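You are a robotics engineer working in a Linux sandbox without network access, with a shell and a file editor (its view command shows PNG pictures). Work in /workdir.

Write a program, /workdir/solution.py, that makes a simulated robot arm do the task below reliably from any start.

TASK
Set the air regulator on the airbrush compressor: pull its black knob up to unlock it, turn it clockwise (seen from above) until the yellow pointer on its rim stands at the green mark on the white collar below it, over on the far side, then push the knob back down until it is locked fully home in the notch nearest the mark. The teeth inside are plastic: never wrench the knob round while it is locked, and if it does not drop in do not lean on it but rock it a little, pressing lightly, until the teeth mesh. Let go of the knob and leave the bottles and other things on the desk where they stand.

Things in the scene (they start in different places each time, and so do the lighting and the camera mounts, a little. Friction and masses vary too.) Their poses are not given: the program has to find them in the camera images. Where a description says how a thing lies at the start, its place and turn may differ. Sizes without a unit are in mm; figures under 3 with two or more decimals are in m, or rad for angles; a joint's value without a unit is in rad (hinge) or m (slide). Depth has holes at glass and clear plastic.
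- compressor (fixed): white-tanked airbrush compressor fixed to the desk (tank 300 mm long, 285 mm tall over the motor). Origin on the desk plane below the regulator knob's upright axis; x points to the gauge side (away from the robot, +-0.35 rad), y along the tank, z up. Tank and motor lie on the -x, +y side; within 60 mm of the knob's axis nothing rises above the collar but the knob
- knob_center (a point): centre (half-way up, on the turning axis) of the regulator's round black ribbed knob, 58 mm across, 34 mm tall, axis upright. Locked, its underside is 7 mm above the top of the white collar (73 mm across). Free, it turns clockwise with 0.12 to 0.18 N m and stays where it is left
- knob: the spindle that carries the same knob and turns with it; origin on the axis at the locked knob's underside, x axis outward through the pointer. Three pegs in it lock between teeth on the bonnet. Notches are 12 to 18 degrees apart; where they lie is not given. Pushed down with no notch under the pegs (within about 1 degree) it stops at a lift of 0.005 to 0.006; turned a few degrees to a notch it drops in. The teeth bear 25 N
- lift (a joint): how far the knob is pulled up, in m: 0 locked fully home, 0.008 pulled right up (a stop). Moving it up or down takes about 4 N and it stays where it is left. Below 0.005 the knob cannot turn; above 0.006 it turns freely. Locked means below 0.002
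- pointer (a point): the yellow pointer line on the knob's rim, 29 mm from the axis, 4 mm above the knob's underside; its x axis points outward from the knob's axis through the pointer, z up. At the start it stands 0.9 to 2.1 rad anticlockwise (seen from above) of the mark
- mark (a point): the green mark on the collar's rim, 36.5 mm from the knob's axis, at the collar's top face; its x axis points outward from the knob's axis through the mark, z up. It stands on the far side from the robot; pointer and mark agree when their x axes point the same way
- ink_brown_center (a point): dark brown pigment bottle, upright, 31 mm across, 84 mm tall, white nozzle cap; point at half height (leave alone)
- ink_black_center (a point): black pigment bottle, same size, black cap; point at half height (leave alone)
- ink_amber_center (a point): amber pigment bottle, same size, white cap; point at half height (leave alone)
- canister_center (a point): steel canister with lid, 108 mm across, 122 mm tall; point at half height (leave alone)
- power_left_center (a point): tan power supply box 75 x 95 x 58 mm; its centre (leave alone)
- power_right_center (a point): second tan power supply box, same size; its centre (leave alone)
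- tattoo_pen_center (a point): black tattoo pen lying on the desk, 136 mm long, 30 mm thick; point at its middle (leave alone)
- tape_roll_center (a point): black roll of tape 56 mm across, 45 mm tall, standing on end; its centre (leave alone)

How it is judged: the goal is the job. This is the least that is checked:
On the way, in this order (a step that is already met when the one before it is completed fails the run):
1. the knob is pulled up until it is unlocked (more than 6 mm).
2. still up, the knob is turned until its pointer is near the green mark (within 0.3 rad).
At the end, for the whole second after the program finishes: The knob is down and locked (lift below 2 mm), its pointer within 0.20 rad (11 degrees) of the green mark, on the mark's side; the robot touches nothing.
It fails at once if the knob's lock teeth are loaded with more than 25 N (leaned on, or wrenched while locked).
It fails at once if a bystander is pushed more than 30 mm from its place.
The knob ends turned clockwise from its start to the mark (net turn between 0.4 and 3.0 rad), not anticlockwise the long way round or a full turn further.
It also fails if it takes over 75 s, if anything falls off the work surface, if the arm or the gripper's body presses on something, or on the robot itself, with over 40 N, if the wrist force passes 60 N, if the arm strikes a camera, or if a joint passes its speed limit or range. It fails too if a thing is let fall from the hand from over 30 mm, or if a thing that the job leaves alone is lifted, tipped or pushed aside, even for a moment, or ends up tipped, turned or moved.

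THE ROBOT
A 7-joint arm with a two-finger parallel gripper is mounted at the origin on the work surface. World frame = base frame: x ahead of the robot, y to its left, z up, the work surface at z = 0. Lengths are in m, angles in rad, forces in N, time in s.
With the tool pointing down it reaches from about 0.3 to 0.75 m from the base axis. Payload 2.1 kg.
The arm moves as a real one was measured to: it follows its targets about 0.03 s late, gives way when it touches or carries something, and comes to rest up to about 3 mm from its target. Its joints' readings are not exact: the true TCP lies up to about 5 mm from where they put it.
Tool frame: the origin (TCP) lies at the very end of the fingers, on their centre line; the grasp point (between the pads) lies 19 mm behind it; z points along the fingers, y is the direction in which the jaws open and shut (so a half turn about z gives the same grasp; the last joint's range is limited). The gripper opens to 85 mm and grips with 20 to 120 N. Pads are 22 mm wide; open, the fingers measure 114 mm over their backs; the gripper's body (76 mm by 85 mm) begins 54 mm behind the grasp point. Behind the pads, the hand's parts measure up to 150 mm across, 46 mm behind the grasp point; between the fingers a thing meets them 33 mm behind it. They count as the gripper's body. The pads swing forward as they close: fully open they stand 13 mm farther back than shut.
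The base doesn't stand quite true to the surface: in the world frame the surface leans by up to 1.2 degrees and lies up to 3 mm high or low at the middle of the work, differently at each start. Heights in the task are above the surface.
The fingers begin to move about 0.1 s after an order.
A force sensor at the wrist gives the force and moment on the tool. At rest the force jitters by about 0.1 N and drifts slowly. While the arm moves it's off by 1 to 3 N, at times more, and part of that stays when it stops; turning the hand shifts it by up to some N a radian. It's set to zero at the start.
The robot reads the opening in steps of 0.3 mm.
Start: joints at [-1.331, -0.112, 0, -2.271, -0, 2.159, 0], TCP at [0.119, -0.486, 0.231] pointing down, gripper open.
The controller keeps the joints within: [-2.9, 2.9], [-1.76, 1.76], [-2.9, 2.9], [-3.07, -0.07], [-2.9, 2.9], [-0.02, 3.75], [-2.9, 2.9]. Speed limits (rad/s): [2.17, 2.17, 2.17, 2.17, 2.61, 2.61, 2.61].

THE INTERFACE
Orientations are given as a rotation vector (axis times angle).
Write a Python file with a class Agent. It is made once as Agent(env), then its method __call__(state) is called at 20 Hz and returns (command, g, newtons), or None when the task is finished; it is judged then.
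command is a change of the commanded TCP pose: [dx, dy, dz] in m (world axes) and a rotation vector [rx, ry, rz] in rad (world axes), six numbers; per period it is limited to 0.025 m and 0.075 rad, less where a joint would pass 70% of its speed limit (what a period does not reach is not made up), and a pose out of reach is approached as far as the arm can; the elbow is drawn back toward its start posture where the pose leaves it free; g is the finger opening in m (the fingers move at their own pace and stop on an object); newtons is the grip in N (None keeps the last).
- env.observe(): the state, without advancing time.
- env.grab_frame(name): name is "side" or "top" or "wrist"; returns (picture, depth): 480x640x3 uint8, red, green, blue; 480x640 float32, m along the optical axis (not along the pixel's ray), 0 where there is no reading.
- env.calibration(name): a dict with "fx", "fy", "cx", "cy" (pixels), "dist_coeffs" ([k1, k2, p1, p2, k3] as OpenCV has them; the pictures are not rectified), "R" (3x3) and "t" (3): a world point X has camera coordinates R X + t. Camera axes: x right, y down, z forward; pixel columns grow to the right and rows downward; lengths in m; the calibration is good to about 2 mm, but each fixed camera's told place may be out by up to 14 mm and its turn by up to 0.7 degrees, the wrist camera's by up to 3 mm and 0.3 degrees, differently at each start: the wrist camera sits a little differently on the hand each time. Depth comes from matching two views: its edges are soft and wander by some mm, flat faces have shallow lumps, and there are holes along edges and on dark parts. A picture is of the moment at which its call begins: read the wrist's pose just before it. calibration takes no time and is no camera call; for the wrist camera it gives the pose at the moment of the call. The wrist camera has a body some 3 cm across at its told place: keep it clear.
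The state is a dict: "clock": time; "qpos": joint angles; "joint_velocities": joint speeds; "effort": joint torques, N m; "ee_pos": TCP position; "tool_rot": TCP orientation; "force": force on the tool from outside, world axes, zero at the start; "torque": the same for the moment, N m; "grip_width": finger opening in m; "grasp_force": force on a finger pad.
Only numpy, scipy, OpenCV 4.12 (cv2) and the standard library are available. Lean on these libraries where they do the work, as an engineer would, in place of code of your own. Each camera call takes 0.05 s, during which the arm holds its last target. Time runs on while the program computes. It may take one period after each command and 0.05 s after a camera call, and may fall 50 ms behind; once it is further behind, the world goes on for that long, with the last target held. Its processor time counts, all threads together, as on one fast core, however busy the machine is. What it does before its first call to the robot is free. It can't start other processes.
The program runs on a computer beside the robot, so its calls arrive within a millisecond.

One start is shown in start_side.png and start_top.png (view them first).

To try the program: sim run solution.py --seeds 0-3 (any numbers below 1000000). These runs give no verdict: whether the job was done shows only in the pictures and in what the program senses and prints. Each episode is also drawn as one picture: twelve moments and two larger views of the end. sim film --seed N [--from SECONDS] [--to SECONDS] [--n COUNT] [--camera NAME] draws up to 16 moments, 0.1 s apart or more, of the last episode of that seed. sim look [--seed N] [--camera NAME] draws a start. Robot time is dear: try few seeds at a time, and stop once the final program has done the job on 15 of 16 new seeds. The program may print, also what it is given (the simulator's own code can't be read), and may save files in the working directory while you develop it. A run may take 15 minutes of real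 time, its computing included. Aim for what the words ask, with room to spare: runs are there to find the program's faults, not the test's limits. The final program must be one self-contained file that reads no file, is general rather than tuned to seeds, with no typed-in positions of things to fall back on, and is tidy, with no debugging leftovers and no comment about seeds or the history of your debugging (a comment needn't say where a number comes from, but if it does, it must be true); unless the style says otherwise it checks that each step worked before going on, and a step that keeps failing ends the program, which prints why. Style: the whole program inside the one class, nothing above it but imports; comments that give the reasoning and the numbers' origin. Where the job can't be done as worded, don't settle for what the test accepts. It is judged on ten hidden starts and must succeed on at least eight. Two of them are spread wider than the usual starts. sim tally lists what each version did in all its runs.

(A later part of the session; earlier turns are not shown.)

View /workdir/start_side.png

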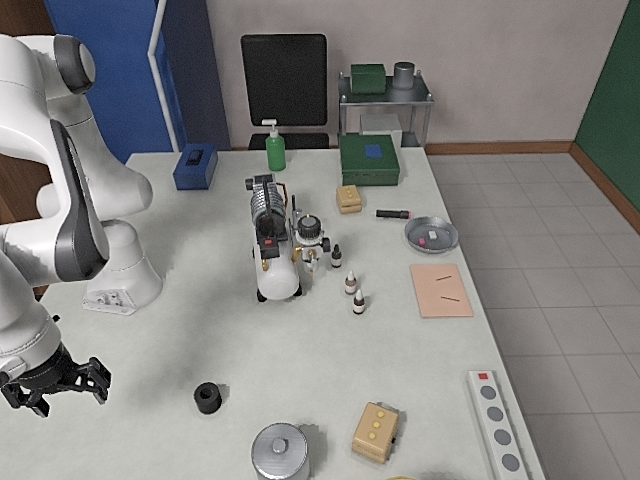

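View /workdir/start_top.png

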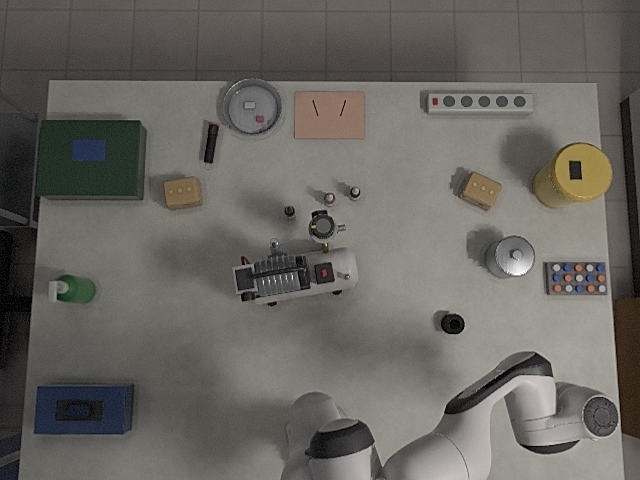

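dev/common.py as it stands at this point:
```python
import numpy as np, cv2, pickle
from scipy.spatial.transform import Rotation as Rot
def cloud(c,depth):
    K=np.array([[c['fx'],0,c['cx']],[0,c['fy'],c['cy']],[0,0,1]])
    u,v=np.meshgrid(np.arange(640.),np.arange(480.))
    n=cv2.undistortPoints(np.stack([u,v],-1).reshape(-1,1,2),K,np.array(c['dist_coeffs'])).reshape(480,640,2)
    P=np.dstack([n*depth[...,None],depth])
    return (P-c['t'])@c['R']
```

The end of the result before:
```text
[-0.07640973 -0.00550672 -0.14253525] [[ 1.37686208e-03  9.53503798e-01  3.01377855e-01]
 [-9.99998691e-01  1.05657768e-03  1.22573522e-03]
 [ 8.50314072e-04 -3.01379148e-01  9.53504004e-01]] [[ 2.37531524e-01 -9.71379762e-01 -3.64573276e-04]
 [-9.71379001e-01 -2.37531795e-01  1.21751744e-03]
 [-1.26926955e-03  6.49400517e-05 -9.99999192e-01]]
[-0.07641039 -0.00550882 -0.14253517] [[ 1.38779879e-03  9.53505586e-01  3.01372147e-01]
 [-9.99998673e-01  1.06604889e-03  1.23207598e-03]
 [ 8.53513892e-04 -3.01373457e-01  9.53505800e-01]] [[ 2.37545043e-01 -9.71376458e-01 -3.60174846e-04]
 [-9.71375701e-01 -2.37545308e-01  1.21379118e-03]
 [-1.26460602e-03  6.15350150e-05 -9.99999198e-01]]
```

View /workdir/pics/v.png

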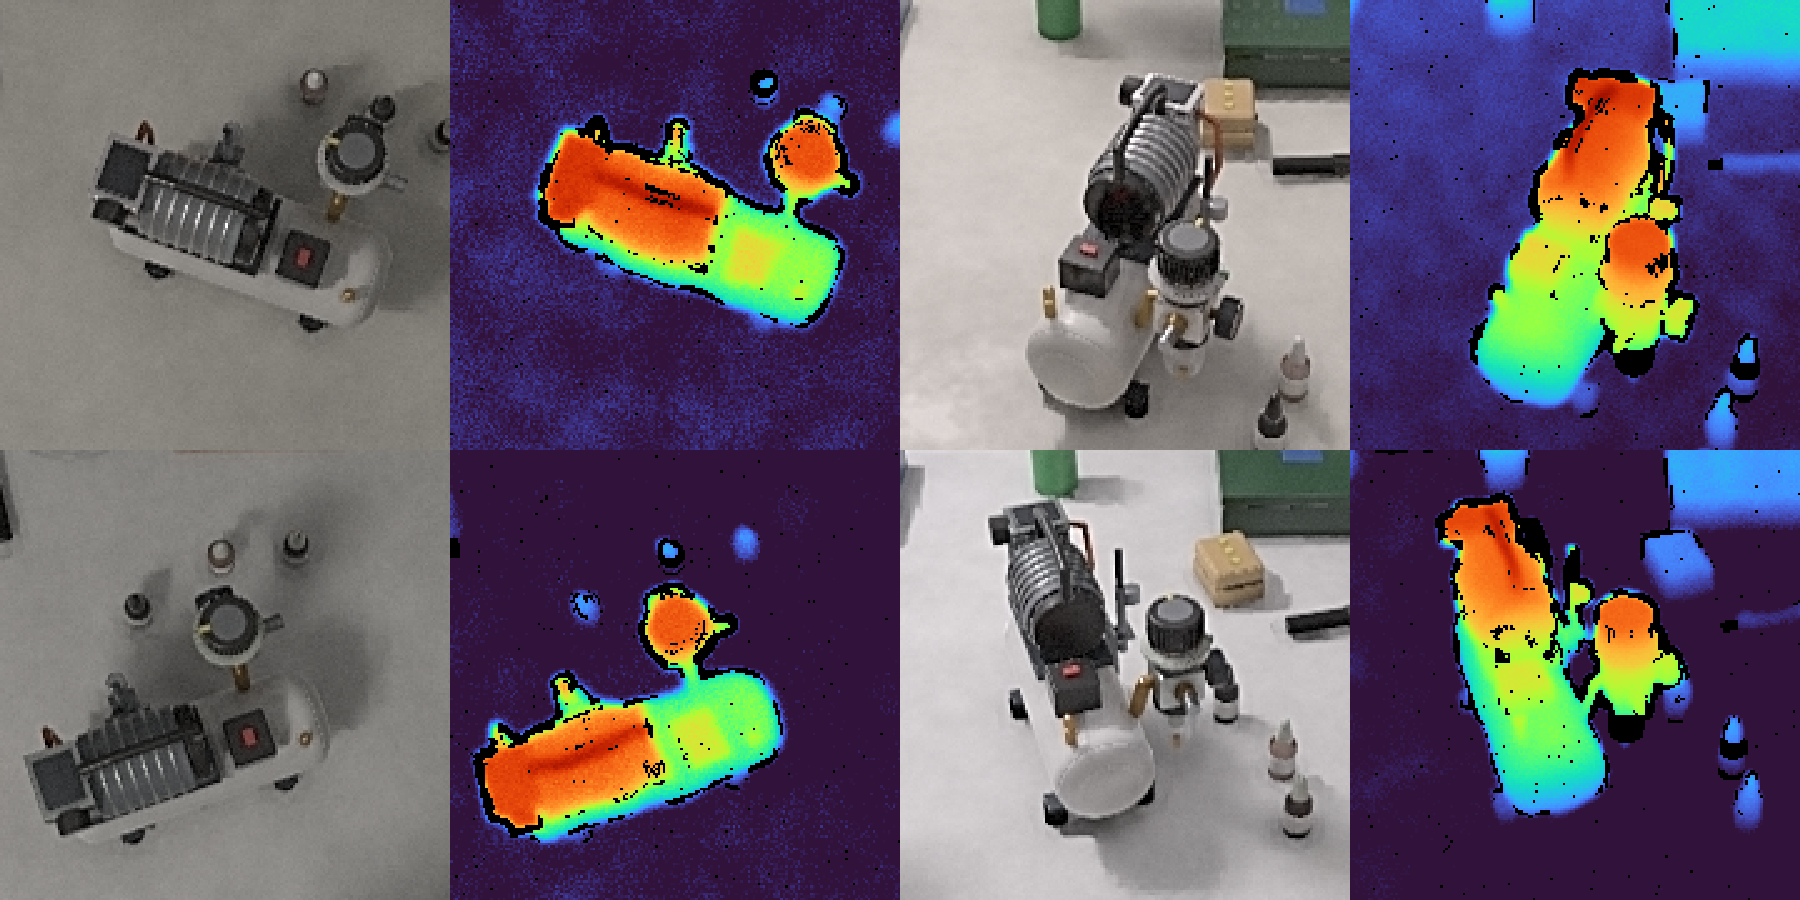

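```bash
cd /workdir; cat > dev/cap1.py <<'E'
import numpy as np, pickle, os, cv2
from scipy import ndimage
from scipy.spatial.transform import Rotation as Rot
class Agent:
    def __init__(s, env):
        s.env=env; s.g=s.run(); s.rays={}
        for n in('top','side','wrist'):
            c=env.calibration(n)
            K=np.array([[c['fx'],0,c['cx']],[0,c['fy'],c['cy']],[0,0,1]])
            u,v=np.meshgrid(np.arange(640.),np.arange(480.))
            r=cv2.undistortPoints(np.stack([u,v],-1).reshape(-1,1,2),K,np.array(c['dist_coeffs'])).reshape(480,640,2)
            s.rays[n]=np.dstack([r,np.ones((480,640))])
    def __call__(s, st):
        s.st=st
        return next(s.g,None)
    def coarse(s):
        c=s.env.calibration('top'); im,dp=s.env.grab_frame('top')
        s.d['top']=(c,im,dp)
        P=((s.rays['top']*dp[...,None]-c['t'])@c['R'])[dp>0]
        P=P[(P[:,2]>0.12)&(P[:,2]<0.6)]
        from scipy.spatial import cKDTree
        Q=P[(P[:,2]<0.33)&(P[:,2]>0.17)&(np.hypot(P[:,0],P[:,1])>0.3)&(np.hypot(P[:,0],P[:,1])<0.8)][::3]
        T=cKDTree(P[:,:2]); best=[]
        for q,ix in zip(Q,T.query_ball_point(Q[:,:2],0.06)):
            N=P[ix]-q; r=np.hypot(N[:,0],N[:,1])
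            best.append(((r<0.029)&(abs(N[:,2])<0.012)).sum()-3*((r>0.038)&(N[:,2]>-0.02)).sum())
        q=Q[np.argmax(best)]; print(q,max(best))
        return q
    def move(s,p,yaw):
        R=Rot.from_euler('z',yaw)*Rot.from_matrix(np.diag([-1.,1,-1]))
        p0,R0=s.p,s.R
        rv=np.array([0,0,yaw-s.yaw]); 
        n=int(max(np.linalg.norm(p-p0)/0.012,abs(rv[2])/0.045,4)*1.5)
        u=np.linspace(0,1,n+1);u=u*u*(3-2*u)
        for du in np.diff(u): yield np.r_[(p-p0)*du,rv*du],0.085,20
        s.p=p;s.yaw=yaw
        for i in range(8): yield np.zeros(6),0.085,20
        print(s.st['clock'],(s.st['ee_pos']-p).round(4),(Rot.from_rotvec(s.st['tool_rot'])*R.inv()).as_rotvec().round(4),s.st['qpos'].round(2),s.st['force'].round(2),s.st['torque'].round(3))
    def run(s):
        s.d={'w':[]}
        s.p=s.st['ee_pos'].copy(); s.R=Rot.from_rotvec(s.st['tool_rot']); x=s.R.as_matrix()[:,0]; s.yaw=np.arctan2(-x[1],-x[0])
        k=s.coarse(); s.d['k']=k
        yield from s.move(s.p+[0,0,0.15],s.yaw)
        for yaw,off,h in((2.0,0,0.1),(1.6,0,0.05),(0.8,0,0.05),(0.8,0,0.02),(2.4,0,0.02)):
            yield from s.move(k+[0,0,h],yaw)
            st=s.env.observe();c=s.env.calibration('wrist')
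            s.d['w'].append((c,)+tuple(s.env.grab_frame('wrist'))+(st,))
        n=len([f for f in os.listdir('data') if f.startswith('b')])
        pickle.dump(s.d,open('data/b%d.pkl'%n,'wb'))
E
sim run dev/cap1.py --seeds 2-3
cat > dev/v1.py <<'E'
from common import *
rows=[]
for k in (0,1):
    d=pickle.load(open(f'../data/b{k}.pkl','rb'))
    r1=[];r2=[]
    for c,im,dp,st in [d['w'][i] for i in (0,2,4)]:
        P=cloud(c,dp)
        z=cv2.applyColorMap(np.clip((P[...,2]-.18)/0.1*255,0,255).astype('u1'),cv2.COLORMAP_TURBO);z[dp==0]=0
        r1.append(im[...,::-1]);r2.append(z)
    cv2.imwrite(f'../pics/v{k}.png',np.vstack([np.hstack(r1),np.hstack(r2)]))
E
cd dev; python3 v1.py
```

View /workdir/pics/v0.png

View /workdir/pics/v1.png

```text
seed 2: ran (13.52 s, 0.17 s of it while the program computed)
  peaks (forces smoothed over 0.04 s; joint_speed as a share of its limit): {'wrist_N': 3.08, 'joint_speed': 0.36}
  printed:
    [ 0.55027518 -0.10700758  0.24946776] 329
    1.5167 [ 0.0001 -0.0003 -0.0003] [ 0.0014  0.0004 -0.0001] [-1.33 -0.2  -0.   -1.97 -0.    1.78  0.  ] [0.24 0.04 0.05] [-0.003  0.003 -0.002]
    5.4667 [ 0.0001 -0.0002 -0.0005] [ 0.0027 -0.0018 -0.0003] [-0.52 -0.01  0.33 -1.84  0.01  1.84  0.95] [-0.12  0.02  0.15] [ 0.002  0.015 -0.003]
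    6.5667 [ 0.0003 -0.0003 -0.0004] [ 0.0031 -0.0003 -0.0011] [-0.42  0.01  0.23 -1.95  0.    1.96  1.35] [ 0.12 -0.15 -0.19] [ 0.012 -0.008  0.009]
    8.3167 [ 0.0003 -0.0007 -0.0006] [ 0.0019  0.0002 -0.0005] [-0.31  0.01  0.12 -1.95  0.    1.96  2.15] [-0.04 -0.19  0.04] [ 0.011 -0.068  0.007]
    9.0667 [-0.0002 -0.0003  0.0001] [ 0.0033  0.0003 -0.0003] [-0.29  0.03  0.09 -2.    0.    2.03  2.15] [ 0.01 -0.52 -0.39] [ 0.005 -0.06   0.002]
    12.1667 [-0.0002 -0.0007 -0.    ] [ 0.0005  0.0008 -0.0025] [-0.24  0.03  0.04 -2.   -0.    2.03  0.55] [ 0.26  0.22 -0.14] [-0.045  0.042  0.004]
seed 3: ran (13.42 s, 0.17 s of it while the program computed)
  peaks (forces smoothed over 0.04 s; joint_speed as a share of its limit): {'wrist_N': 2.98, 'joint_speed': 0.36}
  printed:
    [ 0.46314104 -0.04964087  0.24661995] 358
    1.5167 [ 0.0001 -0.0003 -0.0003] [ 0.0014  0.0004 -0.    ] [-1.33 -0.2   0.   -1.97 -0.    1.78  0.  ] [-0.06 -0.02 -0.22] [-0.013  0.001 -0.   ]
    5.3667 [-0.0007 -0.0003  0.    ] [ 0.0024  0.0011 -0.0002] [-0.49 -0.32  0.34 -2.16  0.11  1.86  0.94] [ 0.06  0.08 -0.25] [-0.006  0.016 -0.011]
    6.4667 [-0.0001 -0.0003  0.0003] [ 0.0026 -0.0011 -0.0003] [-0.4  -0.29  0.27 -2.27  0.09  1.99  1.36] [ 0.02 -0.01 -0.07] [0.007 0.002 0.001]
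    8.2167 [-0.0003 -0.0002  0.0004] [ 0.0036 -0.0003 -0.0004] [-0.33 -0.28  0.2  -2.27  0.07  1.99  2.18] [-0.09 -0.2  -0.36] [ 0.015 -0.071 -0.009]
    8.9667 [-0.0001 -0.0002  0.0003] [ 0.0036 -0.0003 -0.0005] [-0.28 -0.25  0.16 -2.32  0.05  2.07  2.19] [ 0.21 -0.28 -0.77] [ 0.003 -0.041 -0.006]
    12.0667 [-0.0004 -0.0004  0.0003] [ 0.0011  0.0006 -0.0026] [-0.07 -0.25 -0.04 -2.32 -0.01  2.07  0.64] [-0.21 -0.08 -0.34] [-0.043  0.042 -0.004]
seed 2 drawn, picture: /workdir/pics/film_4_2.png
seed 3 drawn, picture: /workdir/pics/film_4_3.png
2 run
```

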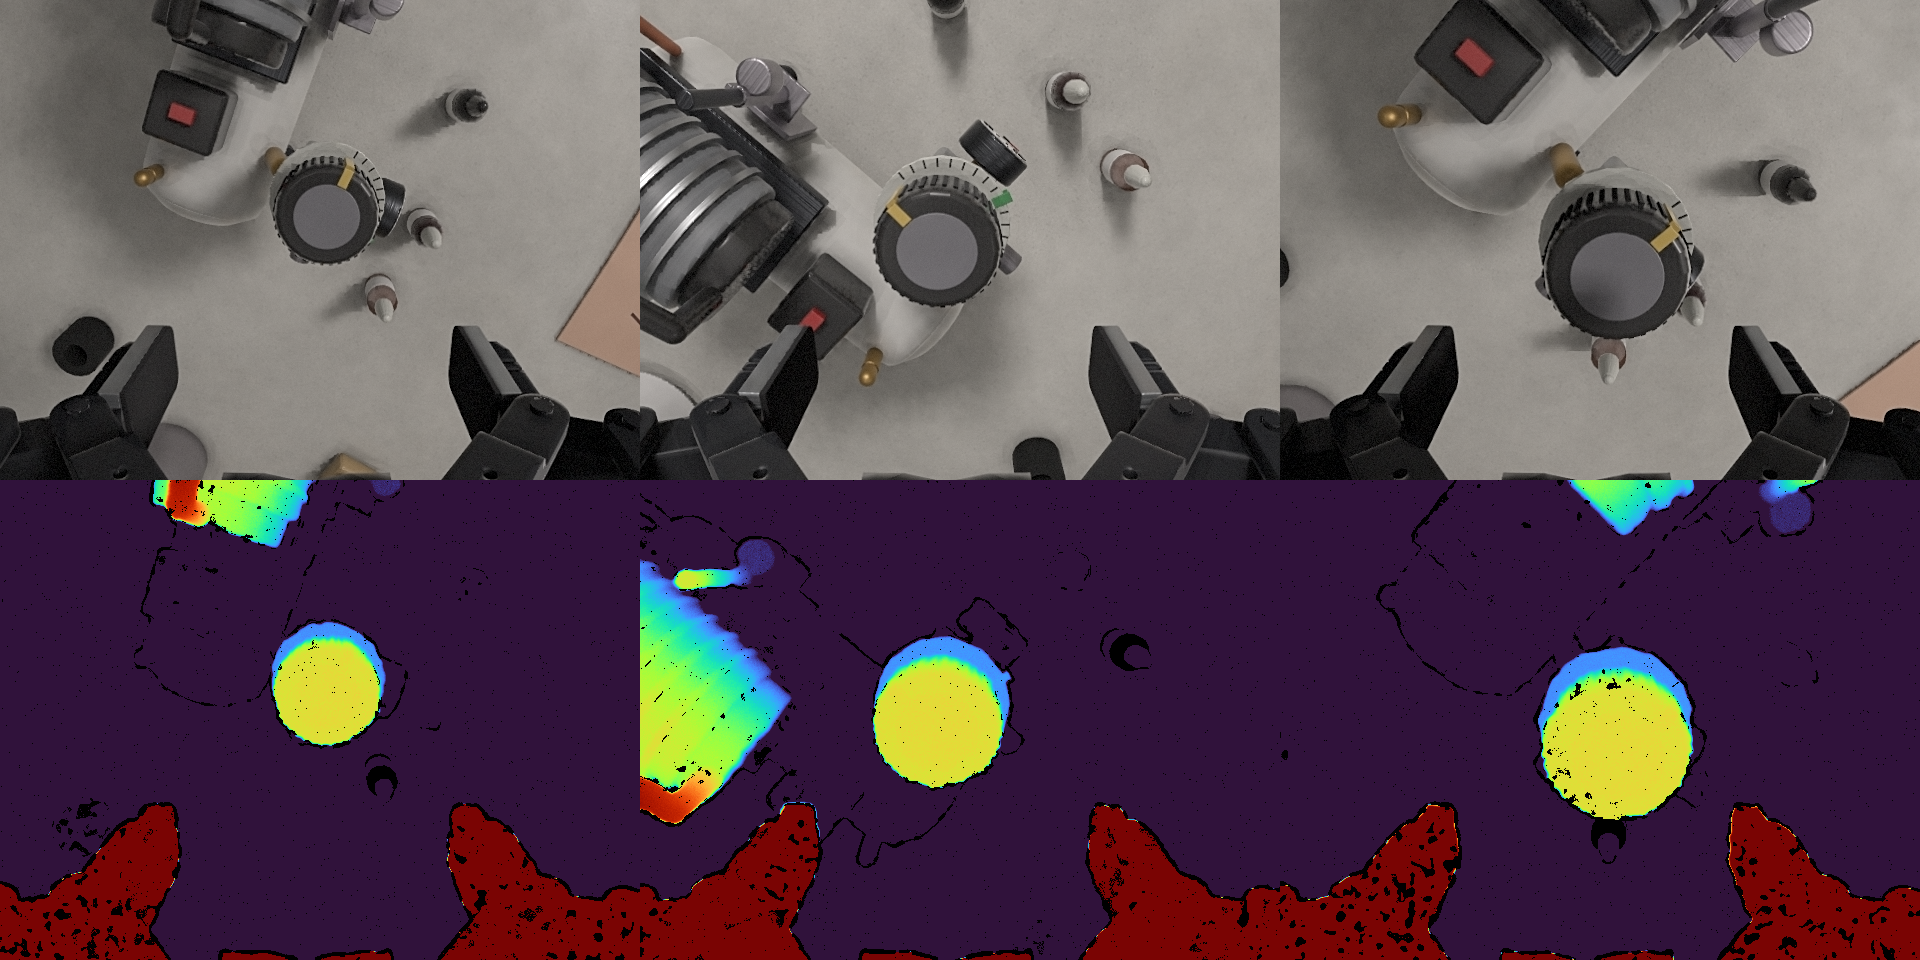

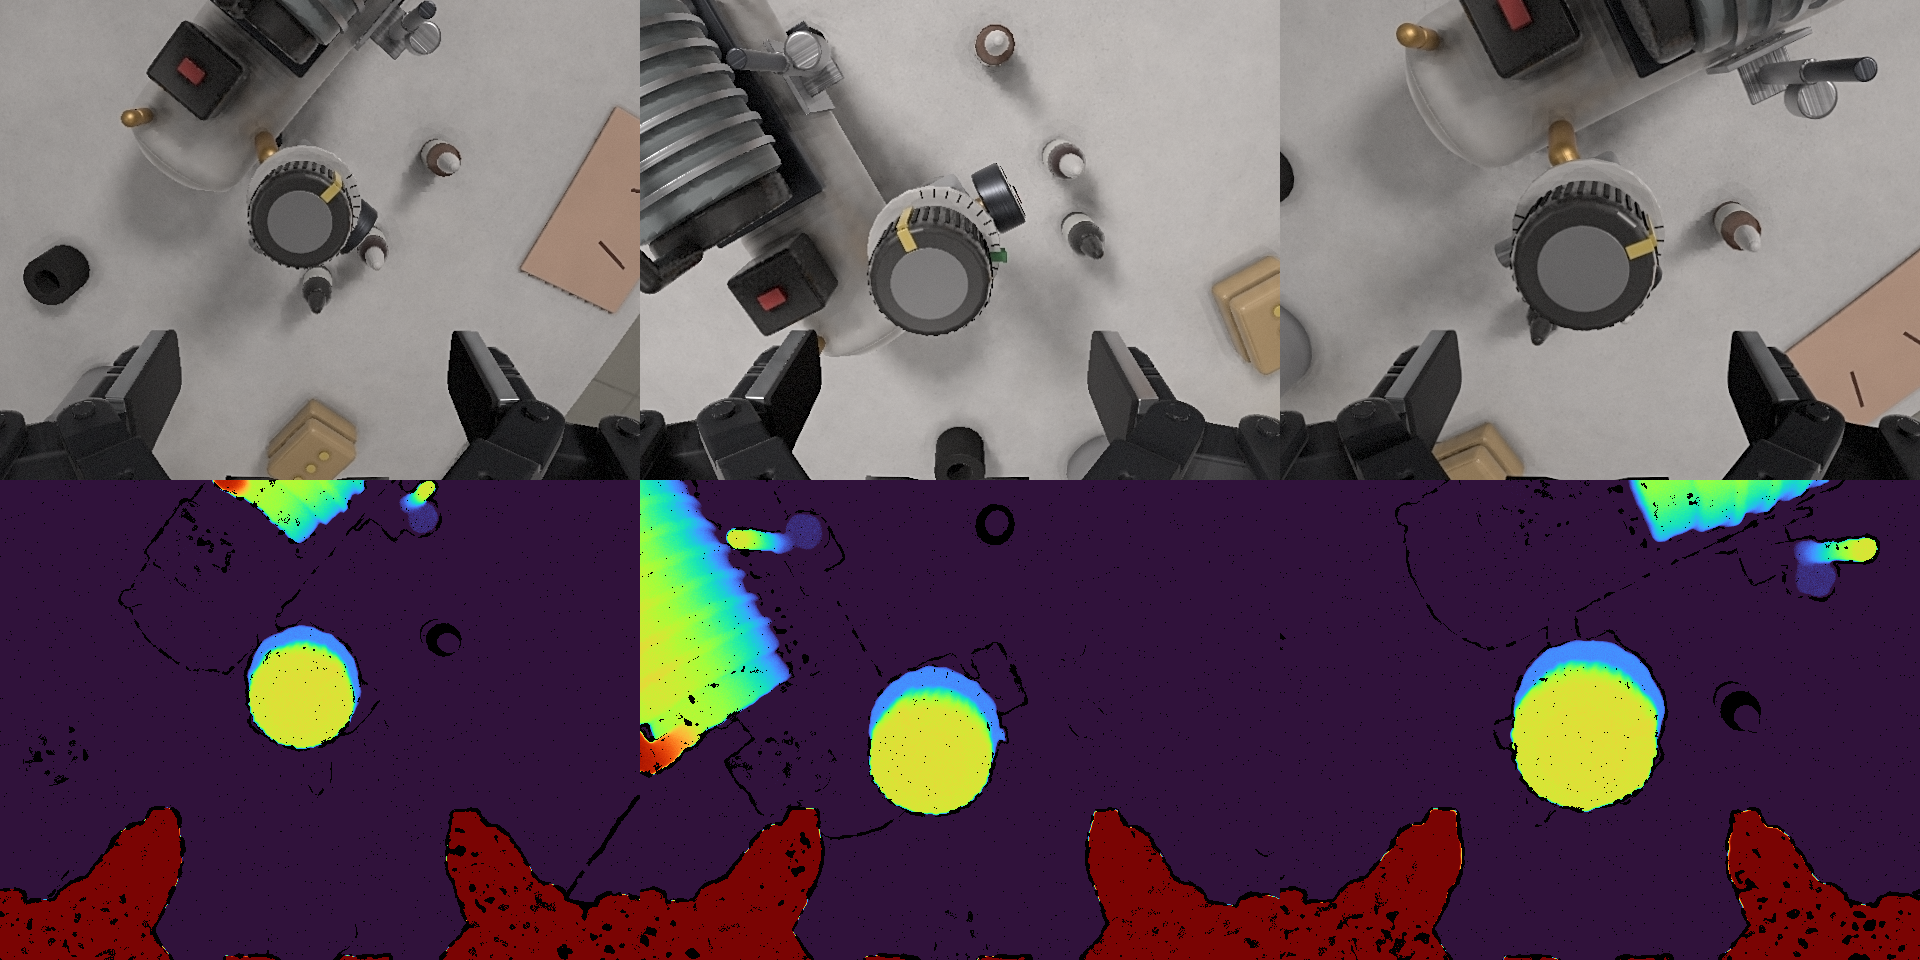

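```bash
cd /workdir; cat > dev/v2.py <<'E'
from common import *
rows=[]
for k in (0,1):
    d=pickle.load(open(f'../data/b{k}.pkl','rb'));q=d['k'];row=[];row2=[]
    for c,im,dp,st in d['w']:
        P=cloud(c,dp);ok=dp>0
        N=P[ok]; T=N[abs(N[:,2])<0.02]
        for t in (0.02,0.008,0.004,0.003):
            co=np.linalg.lstsq(np.c_[T[:,:2],np.ones(len(T))],T[:,2],rcond=None)[0]
            T=N[abs(N[:,:2]@co[:2]+co[2]-N[:,2])<t]
        r=np.hypot(*(N[:,:2]-q[:2]).T)
        z=np.median(N[(r<0.02),2])
        M=N[(r<0.05)&(abs(N[:,2]-z)<0.003)]
        cen=M.mean(0)
        r=np.hypot(*(N[:,:2]-cen[:2]).T)
        M=N[r<0.02];ck=np.linalg.lstsq(np.c_[M[:,:2],np.ones(len(M))],M[:,2],rcond=None)[0]
        col=np.median(N[(r>.031)&(r<.035)&(N[:,2]>z-0.05),2])
        high=N[(N[:,2]>z-.035)&(r>0.04)&(N[:,2]<st['ee_pos'][2]-0.005)]
        print(cen.round(4),'desk',co.round(4),'top',ck[:2].round(4),'collar',round(z-col,4),'height',round(z-cen[:2]@co[:2]-co[2],4),np.percentile(np.hypot(*(high[:,:2]-cen[:2]).T),0.5).round(3))
        K=np.array([[c['fx'],0,c['cx']],[0,c['fy'],c['cy']],[0,0,1]])
        for zz,rw in((z,row),(z-0.041,row2)):
            g=np.arange(-180,181)*0.00025;X,Y=np.meshgrid(g,-g)
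            W=np.stack([X+cen[0],Y+cen[1],X*0+zz],-1).reshape(-1,3)
            uv=cv2.projectPoints(W,cv2.Rodrigues(c['R'])[0],c['t'],K,c['dist_coeffs'])[0].reshape(361,361,2).astype('f4')
            o=cv2.remap(im[...,::-1],uv,None,cv2.INTER_LINEAR)
            for rr in(20,29,36.5): cv2.circle(o,(180,180),int(rr*4),(0,0,255),1)
            rw.append(o)
    rows+= [np.hstack(row),np.hstack(row2)]
cv2.imwrite('../pics/v.png',np.vstack(rows))
E
cd dev; python3 v2.py
```

View /workdir/pics/v.png

```text
[ 0.4635 -0.036   0.2399] desk [ 0.0125  0.006  -0.0088] top [ 0.1506 -1.313 ] collar -0.1788 height 0.2436 0.06
[ 0.4645 -0.0361  0.24  ] desk [ 0.0113  0.007  -0.0082] top [-0.1308 -1.6542] collar -0.1313 height 0.2435 0.078
[ 0.4648 -0.0378  0.2401] desk [ 0.0111  0.0091 -0.0079] top [-1.2913  0.5582] collar -0.0927 height 0.2436 0.077
[ 0.4655 -0.0378  0.2401] desk [ 0.0111  0.009  -0.0079] top [-1.0931  0.0401] collar -0.0578 height 0.2434 0.062
[ 0.4625 -0.0354  0.2402] desk [ 0.0135  0.0035 -0.0092] top [ 1.5174 -0.5094] collar -0.0594 height 0.2435 0.044
[ 0.5401 -0.1021  0.2389] desk [ 0.0018  0.0197 -0.0042] top [-2.1936 -1.5406] collar -0.145 height 0.2443 0.058
[ 0.5401 -0.1032  0.239 ] desk [ 0.0015  0.0189 -0.0039] top [-2.4378 -0.9775] collar -0.0925 height 0.2442 0.054
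[ 0.5388 -0.1047  0.2389] desk [ 0.0004  0.0166 -0.0037] top [-1.6891 -0.8878] collar -0.0994 height 0.2438 0.072
[ 0.5389 -0.1046  0.239 ] desk [ 0.0004  0.0166 -0.0036] top [-1.4579 -0.8564] collar -0.0652 height 0.2438 0.062
[ 0.5394 -0.1011  0.2392] desk [ 0.0023  0.0189 -0.0043] top [ 0.977  -0.6794] collar 0.0401 height 0.2444 0.055
```

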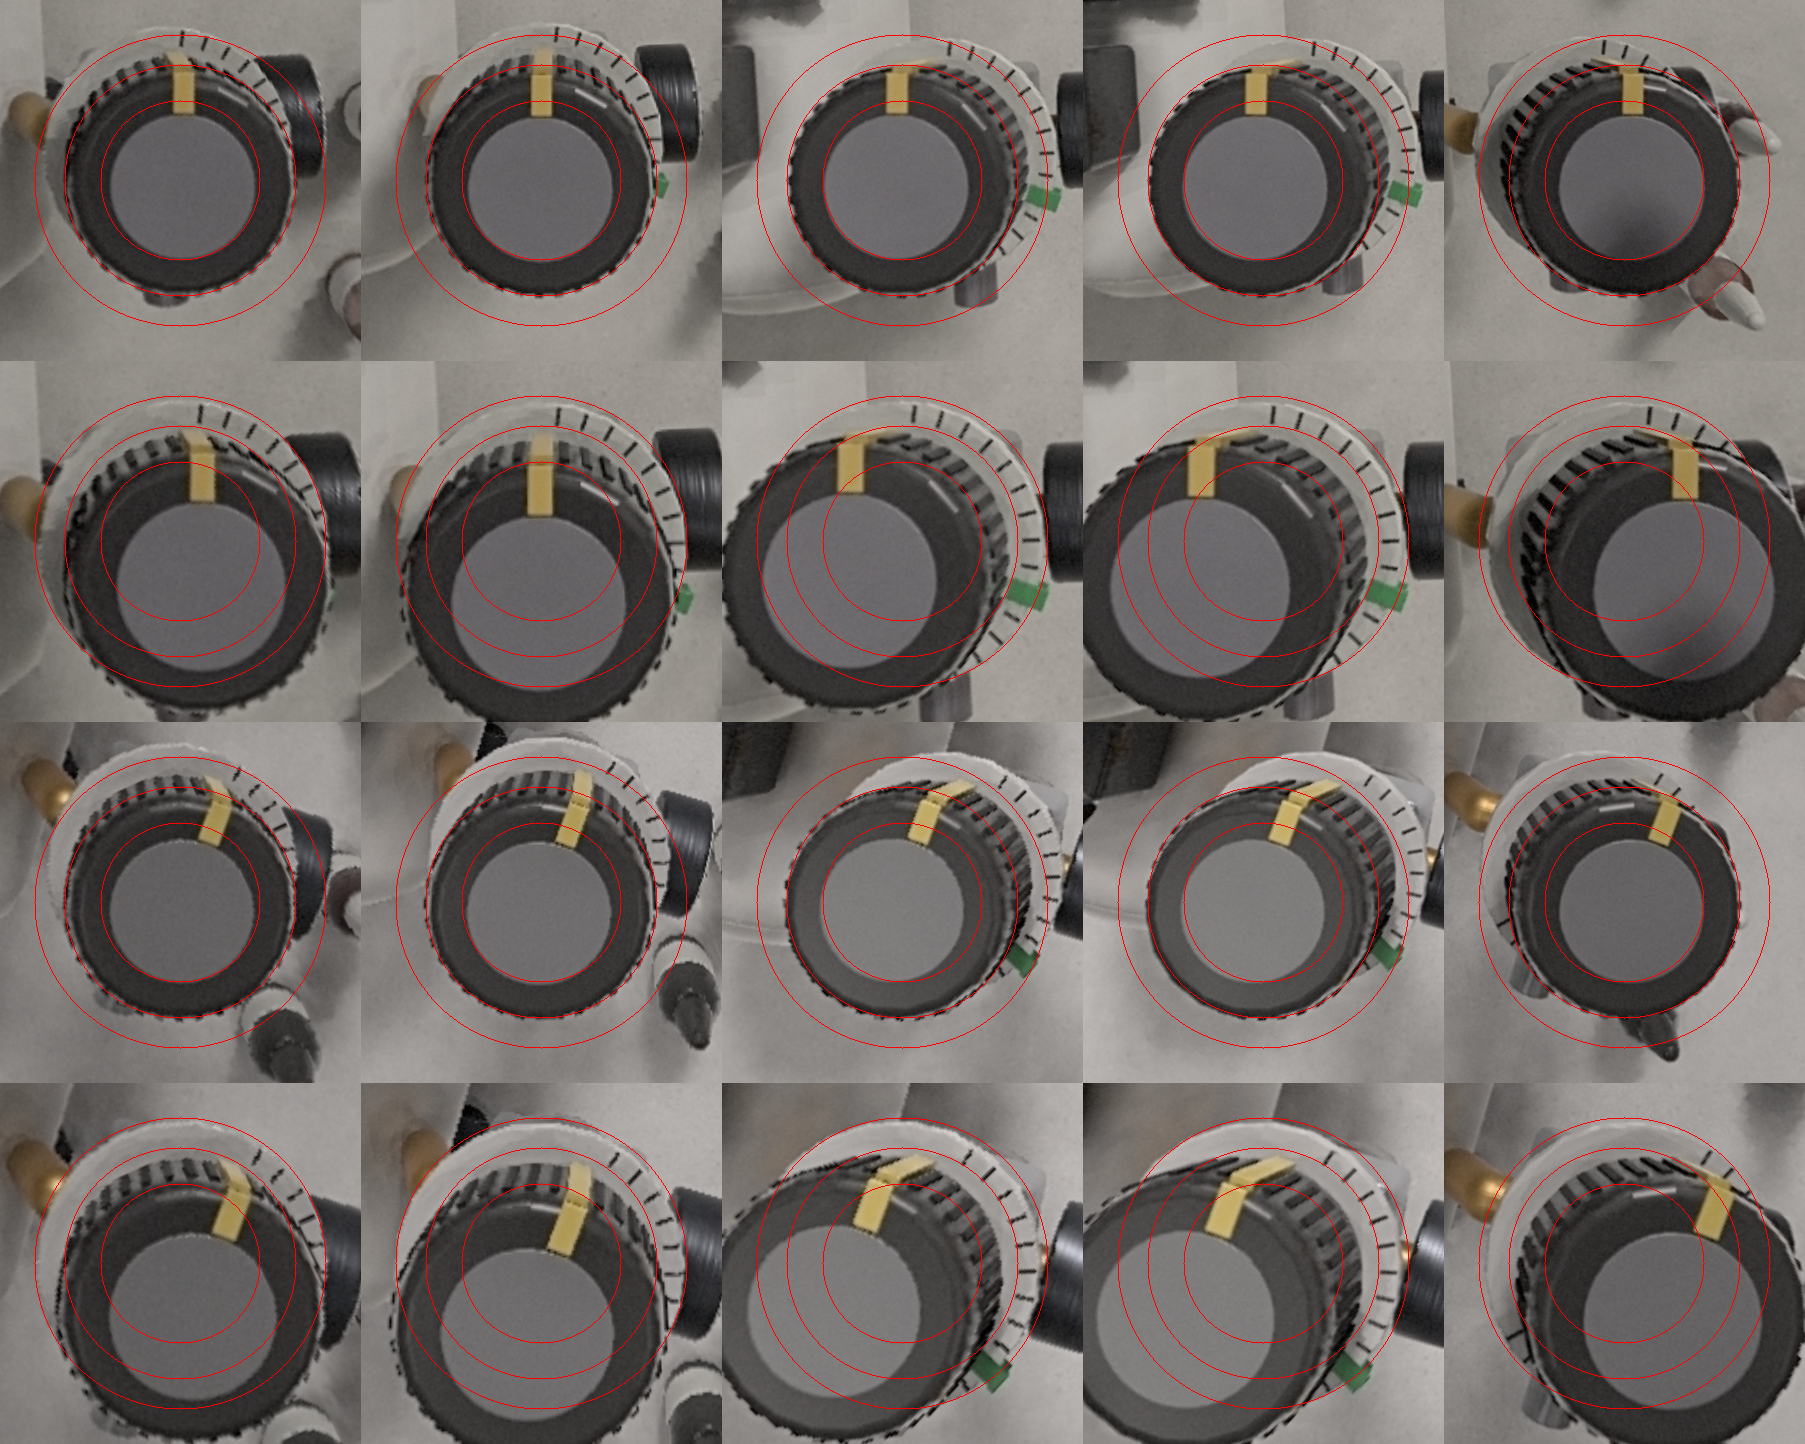

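```bash
cd /workdir; cat > solution.py <<'E'
import cv2
import numpy as np
from scipy.optimize import least_squares
from scipy.spatial import cKDTree
from scipy.spatial.transform import Rotation


class Agent:
    class Failed(Exception):
        """A step that did not work; the text says why."""

    KNOB_RADIUS = 0.029
    COLLAR_DEPTH = 0.041
    COMPRESSOR_HEIGHT = 0.285
    OPEN = 0.085
    CAP_RADIUS = 0.018
    GRIP_DEPTH = 0.032
    GRIP_FORCE = 30.0
    FAR_YAW = 0.6
    HAND_DOWN = Rotation.from_matrix(np.diag([-1.0, 1.0, -1.0]))

    def __init__(self, env):
        self.env = env
        self.state = env.observe()
        self.opening = self.OPEN
        self.desk = Rotation.identity()
        self.rays = {name: self.pixel_rays(name) for name in ("top", "side", "wrist")}
        self.script = self.job()

    def __call__(self, state):
        self.state = state
        return next(self.script, None)

    # ------------------------------------------------------------ vision
    @staticmethod
    def intrinsics(cal):
        matrix = np.array([[cal["fx"], 0, cal["cx"]], [0, cal["fy"], cal["cy"]], [0, 0, 1]])
        return matrix, np.asarray(cal["dist_coeffs"], float)

    def pixel_rays(self, name):
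        pixels = np.dstack(np.meshgrid(np.arange(640.0), np.arange(480.0))).reshape(-1, 1, 2)
        flat = cv2.undistortPoints(pixels, *self.intrinsics(self.env.calibration(name)))
        return np.dstack([flat.reshape(480, 640, 2), np.ones((480, 640))])

    def shoot(self, name, stride):
        cal = self.env.calibration(name)
        picture, depth = self.env.grab_frame(name)
        depth, rays = depth[::stride, ::stride], self.rays[name][::stride, ::stride]
        seen = depth > 0
        return cal, picture, (rays[seen] * depth[seen, None] - cal["t"]) @ cal["R"]

    def knob_candidates(self, name):
        points = self.shoot(name, 1)[2]
        reach = np.hypot(points[:, 0], points[:, 1])
        points = points[(points[:, 2] > 0.12) & (reach > 0.2) & (reach < 0.9) & (points[:, 0] > 0.15)]
        points = points[np.unique(np.round(points / 0.004).astype(int), axis=0, return_index=True)[1]]
        seeds = points[(points[:, 2] > 0.17) & (points[:, 2] < 0.32)][::3]
        scores = np.zeros(len(seeds))
        for i, near in enumerate(cKDTree(points[:, :2]).query_ball_point(seeds[:, :2], 0.06)):
            offset = points[near] - seeds[i]
            radius = np.hypot(offset[:, 0], offset[:, 1])
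            on_top = (radius < self.KNOB_RADIUS) & (np.abs(offset[:, 2]) < 0.012)
            in_moat = (radius > 0.038) & (offset[:, 2] > -0.02)
            scores[i] = on_top.sum() - 3 * in_moat.sum()
        found = []
        while len(found) < 2 and scores.max(initial=0) > 40:
            found.append(seeds[scores.argmax()])
            scores[np.linalg.norm(seeds - found[-1], axis=1) < 0.06] = 0
        return found

    def unwrap(self, cal, picture, centre, radii, count):
        angles = np.arange(count) * 2 * np.pi / count
        spokes = self.desk.apply(np.c_[np.cos(angles), np.sin(angles), np.zeros(count)])
        world = centre + spokes[:, None] * radii[:, None]
        pixels = cv2.projectPoints(world.reshape(-1, 3), cv2.Rodrigues(np.asarray(cal["R"]))[0],
                                   np.asarray(cal["t"]), *self.intrinsics(cal))[0]
        pixels = pixels.reshape(count, len(radii), 2).astype(np.float32)
        return angles, world, cv2.remap(picture, pixels, None, cv2.INTER_LINEAR)

    def cap_centre(self, cal, picture, centre):
        radii = np.arange(0.012, 0.024, 0.0002)
        for _ in range(2):
            angles, world, polar = self.unwrap(cal, picture, centre, radii, 90)
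            shade = np.log(cv2.GaussianBlur(polar.mean(axis=2), (7, 1), 1.5) + 10)
            edge = world[np.arange(len(angles)), np.gradient(shade, axis=1).argmin(axis=1)]
            edge = self.desk.inv().apply(edge - centre)[:, :2]
            fit = least_squares(lambda c: np.linalg.norm(edge - c[:2], axis=1) - c[2],
                                [0, 0, self.CAP_RADIUS], loss="cauchy", f_scale=0.0003, x_scale=0.001)
            centre = centre + self.desk.apply([*fit.x[:2], 0])
        self.dbg = (fit.x[2], np.mean(np.abs(fit.fun) < 0.0006))
        if abs(fit.x[2] - self.CAP_RADIUS) > 0.002 or np.mean(np.abs(fit.fun) < 0.0006) < 0.5:
            return None
        return centre

    def bearing(self, cal, picture, centre, inner, outer, hues):
        angles, _, polar = self.unwrap(cal, picture, centre, np.linspace(inner, outer, 10), 720)
        hue, saturation, value = cv2.split(cv2.cvtColor(polar, cv2.COLOR_RGB2HSV))
        share = ((hue >= hues[0]) & (hue <= hues[1]) & (saturation > 70) & (value > 35)).mean(axis=1)
        spokes = np.exp(1j * angles)
        near = np.abs(np.angle(spokes[:, None] / spokes[share > 0.3])) < 0.2
        if not near.size:
            return None
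        chosen = np.abs(np.angle(spokes / spokes[near.sum(axis=1).argmax()])) < 0.3
        if share[chosen].sum() < 10:
            return None
        return np.angle(share[chosen] @ spokes[chosen])

    def look(self, guess):
        cal, picture, points = self.shoot("wrist", 3)
        near = points[(np.linalg.norm(points[:, :2] - guess[:2], axis=1) < 0.05)]
        core = near[(np.linalg.norm(near[:, :2] - guess[:2], axis=1) < 0.018) & (np.abs(near[:, 2] - guess[2]) < 0.03)]
        if len(core) < 20:
            return None
        height = np.percentile(core[:, 2], 60)
        ...
E
python3 - <<'E'
s=open('/workdir/solution.py').read()
i=s.index('    def look(self, guess)')
s=s[:i]+'''    def look(self, guess, rough=False):
        cal, picture, points = self.shoot("wrist", 3)
        top = np.array(guess)
        if rough:
            near = points[(np.linalg.norm(points[:, :2] - top[:2], axis=1) < 0.055)
                          & (np.abs(points[:, 2] - top[2]) < 0.035)]
            if len(near) < 100:
                return None
            top = near[np.abs(near[:, 2] - np.percentile(near[:, 2], 70)) < 0.003].mean(axis=0)
        local = self.desk.inv().apply(points - top)
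        radius = np.hypot(local[:, 0], local[:, 1])
        cap = local[(radius < 0.015) & (np.abs(local[:, 2]) < 0.015), 2]
        if len(cap) < 20:
            return None
        rise = np.median(cap)
        top = self.cap_centre(cal, picture, top + self.desk.apply([0, 0, rise]))
        if top is None:
            return None
        below = rise - local[:, 2]
        collar = below[(radius > 0.031) & (radius < 0.036) & (np.abs(below - self.COLLAR_DEPTH - 0.004) < 0.01)]
        drop = np.median(collar) if len(collar) > 10 else np.nan
        return {
            "top": top, "yaw": self.yaw(), "points": points, "lift": drop - self.COLLAR_DEPTH,
            "pointer": self.bearing(cal, picture, top, 0.020, 0.025, (15, 35)),
            "mark": self.bearing(cal, picture, top - self.desk.apply([0, 0, drop if np.isfinite(drop) else self.COLLAR_DEPTH]), 0.032, 0.036, (45, 90)),
        }

    @staticmethod
    def desk_slope(points):
        design = np.c_[points[:, :2], np.ones(len(points))]
        plane = np.zeros(3)
        for band in (0.025, 0.008, 0.004):
            on = np.abs(design @ plane - points[:, 2]) < band
            plane = np.linalg.lstsq(design[on], points[on, 2], rcond=None)[0]
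        return plane[:2]

    @staticmethod
    def without_mount_error(yaws, readings):
        design = np.c_[np.ones(len(yaws)), np.exp(1j * np.array(yaws))]
        true = np.linalg.lstsq(design, np.array(readings) @ [1, 1j], rcond=None)[0][0]
        return np.array([true.real, true.imag])

    # ------------------------------------------------------------ motion
    def yaw(self):
        x = (self.desk.inv() * Rotation.from_rotvec(self.state["tool_rot"])).apply([-1, 0, 0])
        return (np.arctan2(x[1], x[0]) + np.pi / 2) % (2 * np.pi) - np.pi / 2

    def order(self, shift=(0, 0, 0), turn=(0, 0, 0)):
        return np.r_[shift, turn], self.opening, self.GRIP_FORCE

    def wait(self, periods):
        for _ in range(periods):
            yield self.order()

    def move(self, position, yaw, speed=0.3):
        for _ in range(2):
            shift = position - self.state["ee_pos"]
            spin = self.desk.apply([0, 0, yaw - self.yaw()])
            goal = self.desk * Rotation.from_euler("z", yaw) * self.HAND_DOWN
            lean = (Rotation.from_rotvec(-spin) * goal * Rotation.from_rotvec(self.state["tool_rot"]).inv()).as_rotvec()
            periods = int(30 * max(np.linalg.norm(shift) / speed, np.linalg.norm(spin) / 1.2)) + 3
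            u = np.linspace(0, 1, periods + 1)
            u = u * u * (3 - 2 * u)
            for done, part in zip(u, np.diff(u)):
                yield self.order(shift * part, (spin + Rotation.from_rotvec(spin * done).apply(lean)) * part)
            yield from self.wait(4)

    def tare(self):
        rows = []
        for _ in range(5):
            yield self.order()
            rows.append(np.r_[self.state["force"], self.state["torque"]])
        self.zero = np.mean(rows, axis=0)

    def load(self):
        w = np.r_[self.state["force"], self.state["torque"]] - self.zero
        return self.desk.inv().apply(w[:3]), self.desk.inv().apply(w[3:])[2]

    def height(self):
        return self.desk.inv().apply(self.state["ee_pos"])[2]

    def comply(self, rise=0.0, turn=0.0):
        side = self.load()[0][:2]
        give = np.clip(side * 0.00003, -0.0005, 0.0005)
        return self.order(self.desk.apply([*give, rise]), self.desk.apply([0, 0, turn]))

    def job(self):
        guess = self.knob_candidates("top")[0]
        az = np.arctan2(guess[1], guess[0])
        start = self.state["ee_pos"]
        yield from self.move(np.r_[start[:2], 0.38], self.yaw())
        yield from self.move(guess + [0, 0, 0.1], az + 2.4)
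        a = self.look(guess, True)
        self.note('a', a)
        yield from self.move(a["top"] + [0, -0.03, 0.05], az + self.FAR_YAW)
        b = self.look(a["top"], True)
        self.note('b', b)
        slope = self.without_mount_error([a["yaw"], b["yaw"]], [self.desk_slope(v["points"]) for v in (a, b)])
        self.desk = Rotation.from_rotvec([slope[1], -slope[0], 0])
        b = self.look(b["top"])
        self.note('b', b)
        top = np.r_[self.without_mount_error([a["yaw"], b["yaw"]], [a["top"][:2], b["top"][:2]]), b["top"][2]]
        mark = b["mark"]
        turn = (b["pointer"] - mark) % (2 * np.pi)
        print(top, slope, turn)
        up = self.desk.apply([0, 0, 1])
        yaw = az + self.FAR_YAW + turn
        yield from self.move(top + 0.03 * up, yaw)
        self.note('c', self.look(top))
        yield from self.move(top - self.GRIP_DEPTH * up, yaw, 0.08)
        self.note('d', self.look(top))
        yield from self.tare()
        self.phase = 'close'
        self.opening = 0.064
        yield from self.wait(10)
        self.opening = 0.04
        for _ in range(25):
            yield self.comply()
        self.note('gripped', self.look(top))
        self.phase = 'pull'
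        h = self.height()
        for _ in range(80):
            yield self.comply(0.0003)
            if self.load()[0][2] < -12: break
        for _ in range(5): yield self.comply()
        print('lift', self.height() - h)
        self.note('pulled', self.look(top + 0.008 * up))
        if self.height() - h < 0.007: return
        self.phase = 'turn'
        u = np.linspace(0, 1, int(turn / 0.02) + 10)
        for part in np.diff(u * u * (3 - 2 * u)):
            yield self.comply(np.clip((self.load()[0][2] + 3) * 0.00003, -0.0003, 0.0003), -turn * part)
            if abs(self.load()[1]) > 0.5: return
        for _ in range(5): yield self.comply()
        self.note('turned', self.look(top + 0.008 * up))
        self.phase = 'wiggle'
        for d in (1, -1, -1, 1):
            for _ in range(15): yield self.comply(0, d * 0.004)
            for _ in range(2): yield self.comply()
            self.note('wig', self.look(top + 0.008 * up))
        self.phase = 'press'
        for _ in range(60):
            yield self.comply(-0.0002)
            if self.load()[0][2] > 9: break
        self.note('pressed', self.look(top + 0.004 * up))
        self.phase = 'rock'
        for _ in range(110):
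            yield self.comply(np.clip((self.load()[0][2] - 9) * 0.00005, -0.0003, 0.0003), 0.003)
            if abs(self.load()[1]) > 0.35 or self.height() - h < 0.004: break
        self.phase = 'seat'
        for _ in range(50):
            yield self.comply(np.clip((self.load()[0][2] - 9) * 0.00005, -0.0003, 0.0003), np.clip(self.load()[1] * 0.005, -.003, .003))
        self.note('seated', self.look(top))
        self.phase = 'open'
        self.opening = self.OPEN
        yield from self.wait(15)
        self.note('open', self.look(top))
        yield from self.move(top + 0.05 * up, self.yaw(), 0.1)
        self.note('end', self.look(top))
'''
open('/workdir/solution.py','w').write(s)
E
cat > dev/wrap.txt <<'E'

import pickle, os
_A=Agent
class Agent(_A):
    phase='free'
    def __init__(s,env):
        s.log=[];s.frames=[]
        g=env.grab_frame
        class E:
            observe=staticmethod(env.observe);calibration=staticmethod(env.calibration)
            @staticmethod
            def grab_frame(n):
                c=env.calibration(n);r=g(n);s.frames.append((n,s.state['clock'],c,r[0],r[1]));return r
        super().__init__(E)
    def note(s,t,v):
        print('%.1f'%s.state['clock'],t,None if v is None else {k:(None if x is None else np.round(x,4).tolist()) for k,x in v.items() if k!='points'},np.round(getattr(s,'dbg',0),4))
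    def __call__(s,st):
        r=super().__call__(st)
        z=getattr(s,'zero',np.zeros(6))
        s.log.append(dict(st,cmd=None if r is None else r[0],phase=s.phase,zero=z,yaw=s.yaw(),h=s.height()))
        if r is None:
            n='data/run_%d_%d.pkl'%(s.log[-1]['ee_pos'][0]*1000,s.log[-1]['ee_pos'][1]*1000)
            pickle.dump((s.log,s.frames),open(n,'wb'));print(n)
        return r
E
cat solution.py dev/wrap.txt > dev/t.py; sim run dev/t.py --seeds 4
```

```text
seed 4: stopped at 8.44 s: the program stopped with an error, or used up its computing time (8.44 s, 0.14 s of it while the program computed)
  peaks (forces smoothed over 0.04 s; joint_speed as a share of its limit): {'wrist_N': 2.33, 'joint_speed': 0.42}
  printed:
    Traceback (most recent call last):
      File "/workdir/dev/t.py", line 284, in __call__
        r=super().__call__(st)
      File "/workdir/dev/t.py", line 32, in __call__
        return next(self.script, None)
      File "/workdir/dev/t.py", line 211, in job
        turn = (b["pointer"] - mark) % (2 * np.pi)
                ~~~~~~~~~~~~~^~~~~~
    TypeError: unsupported operand type(s) for -: 'float' and 'NoneType'
    5.3 a {'top': [0.5677, -0.0452, 0.2433], 'yaw': 2.3102, 'lift': 0.0012, 'pointer': 1.2113, 'mark': None} [0.018 1.   ]
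    8.3 b {'top': [0.5669, -0.0479, 0.2433], 'yaw': 0.5096, 'lift': 0.0014, 'pointer': 1.2012, 'mark': None} [0.0181 1.    ]
    8.3 b {'top': [0.5669, -0.0479, 0.2433], 'yaw': 0.5096, 'lift': 0.0011, 'pointer': 1.2021, 'mark': None} [0.018 1.   ]
seed 4 drawn, picture: /workdir/pics/film_5_4.png
1 run
```

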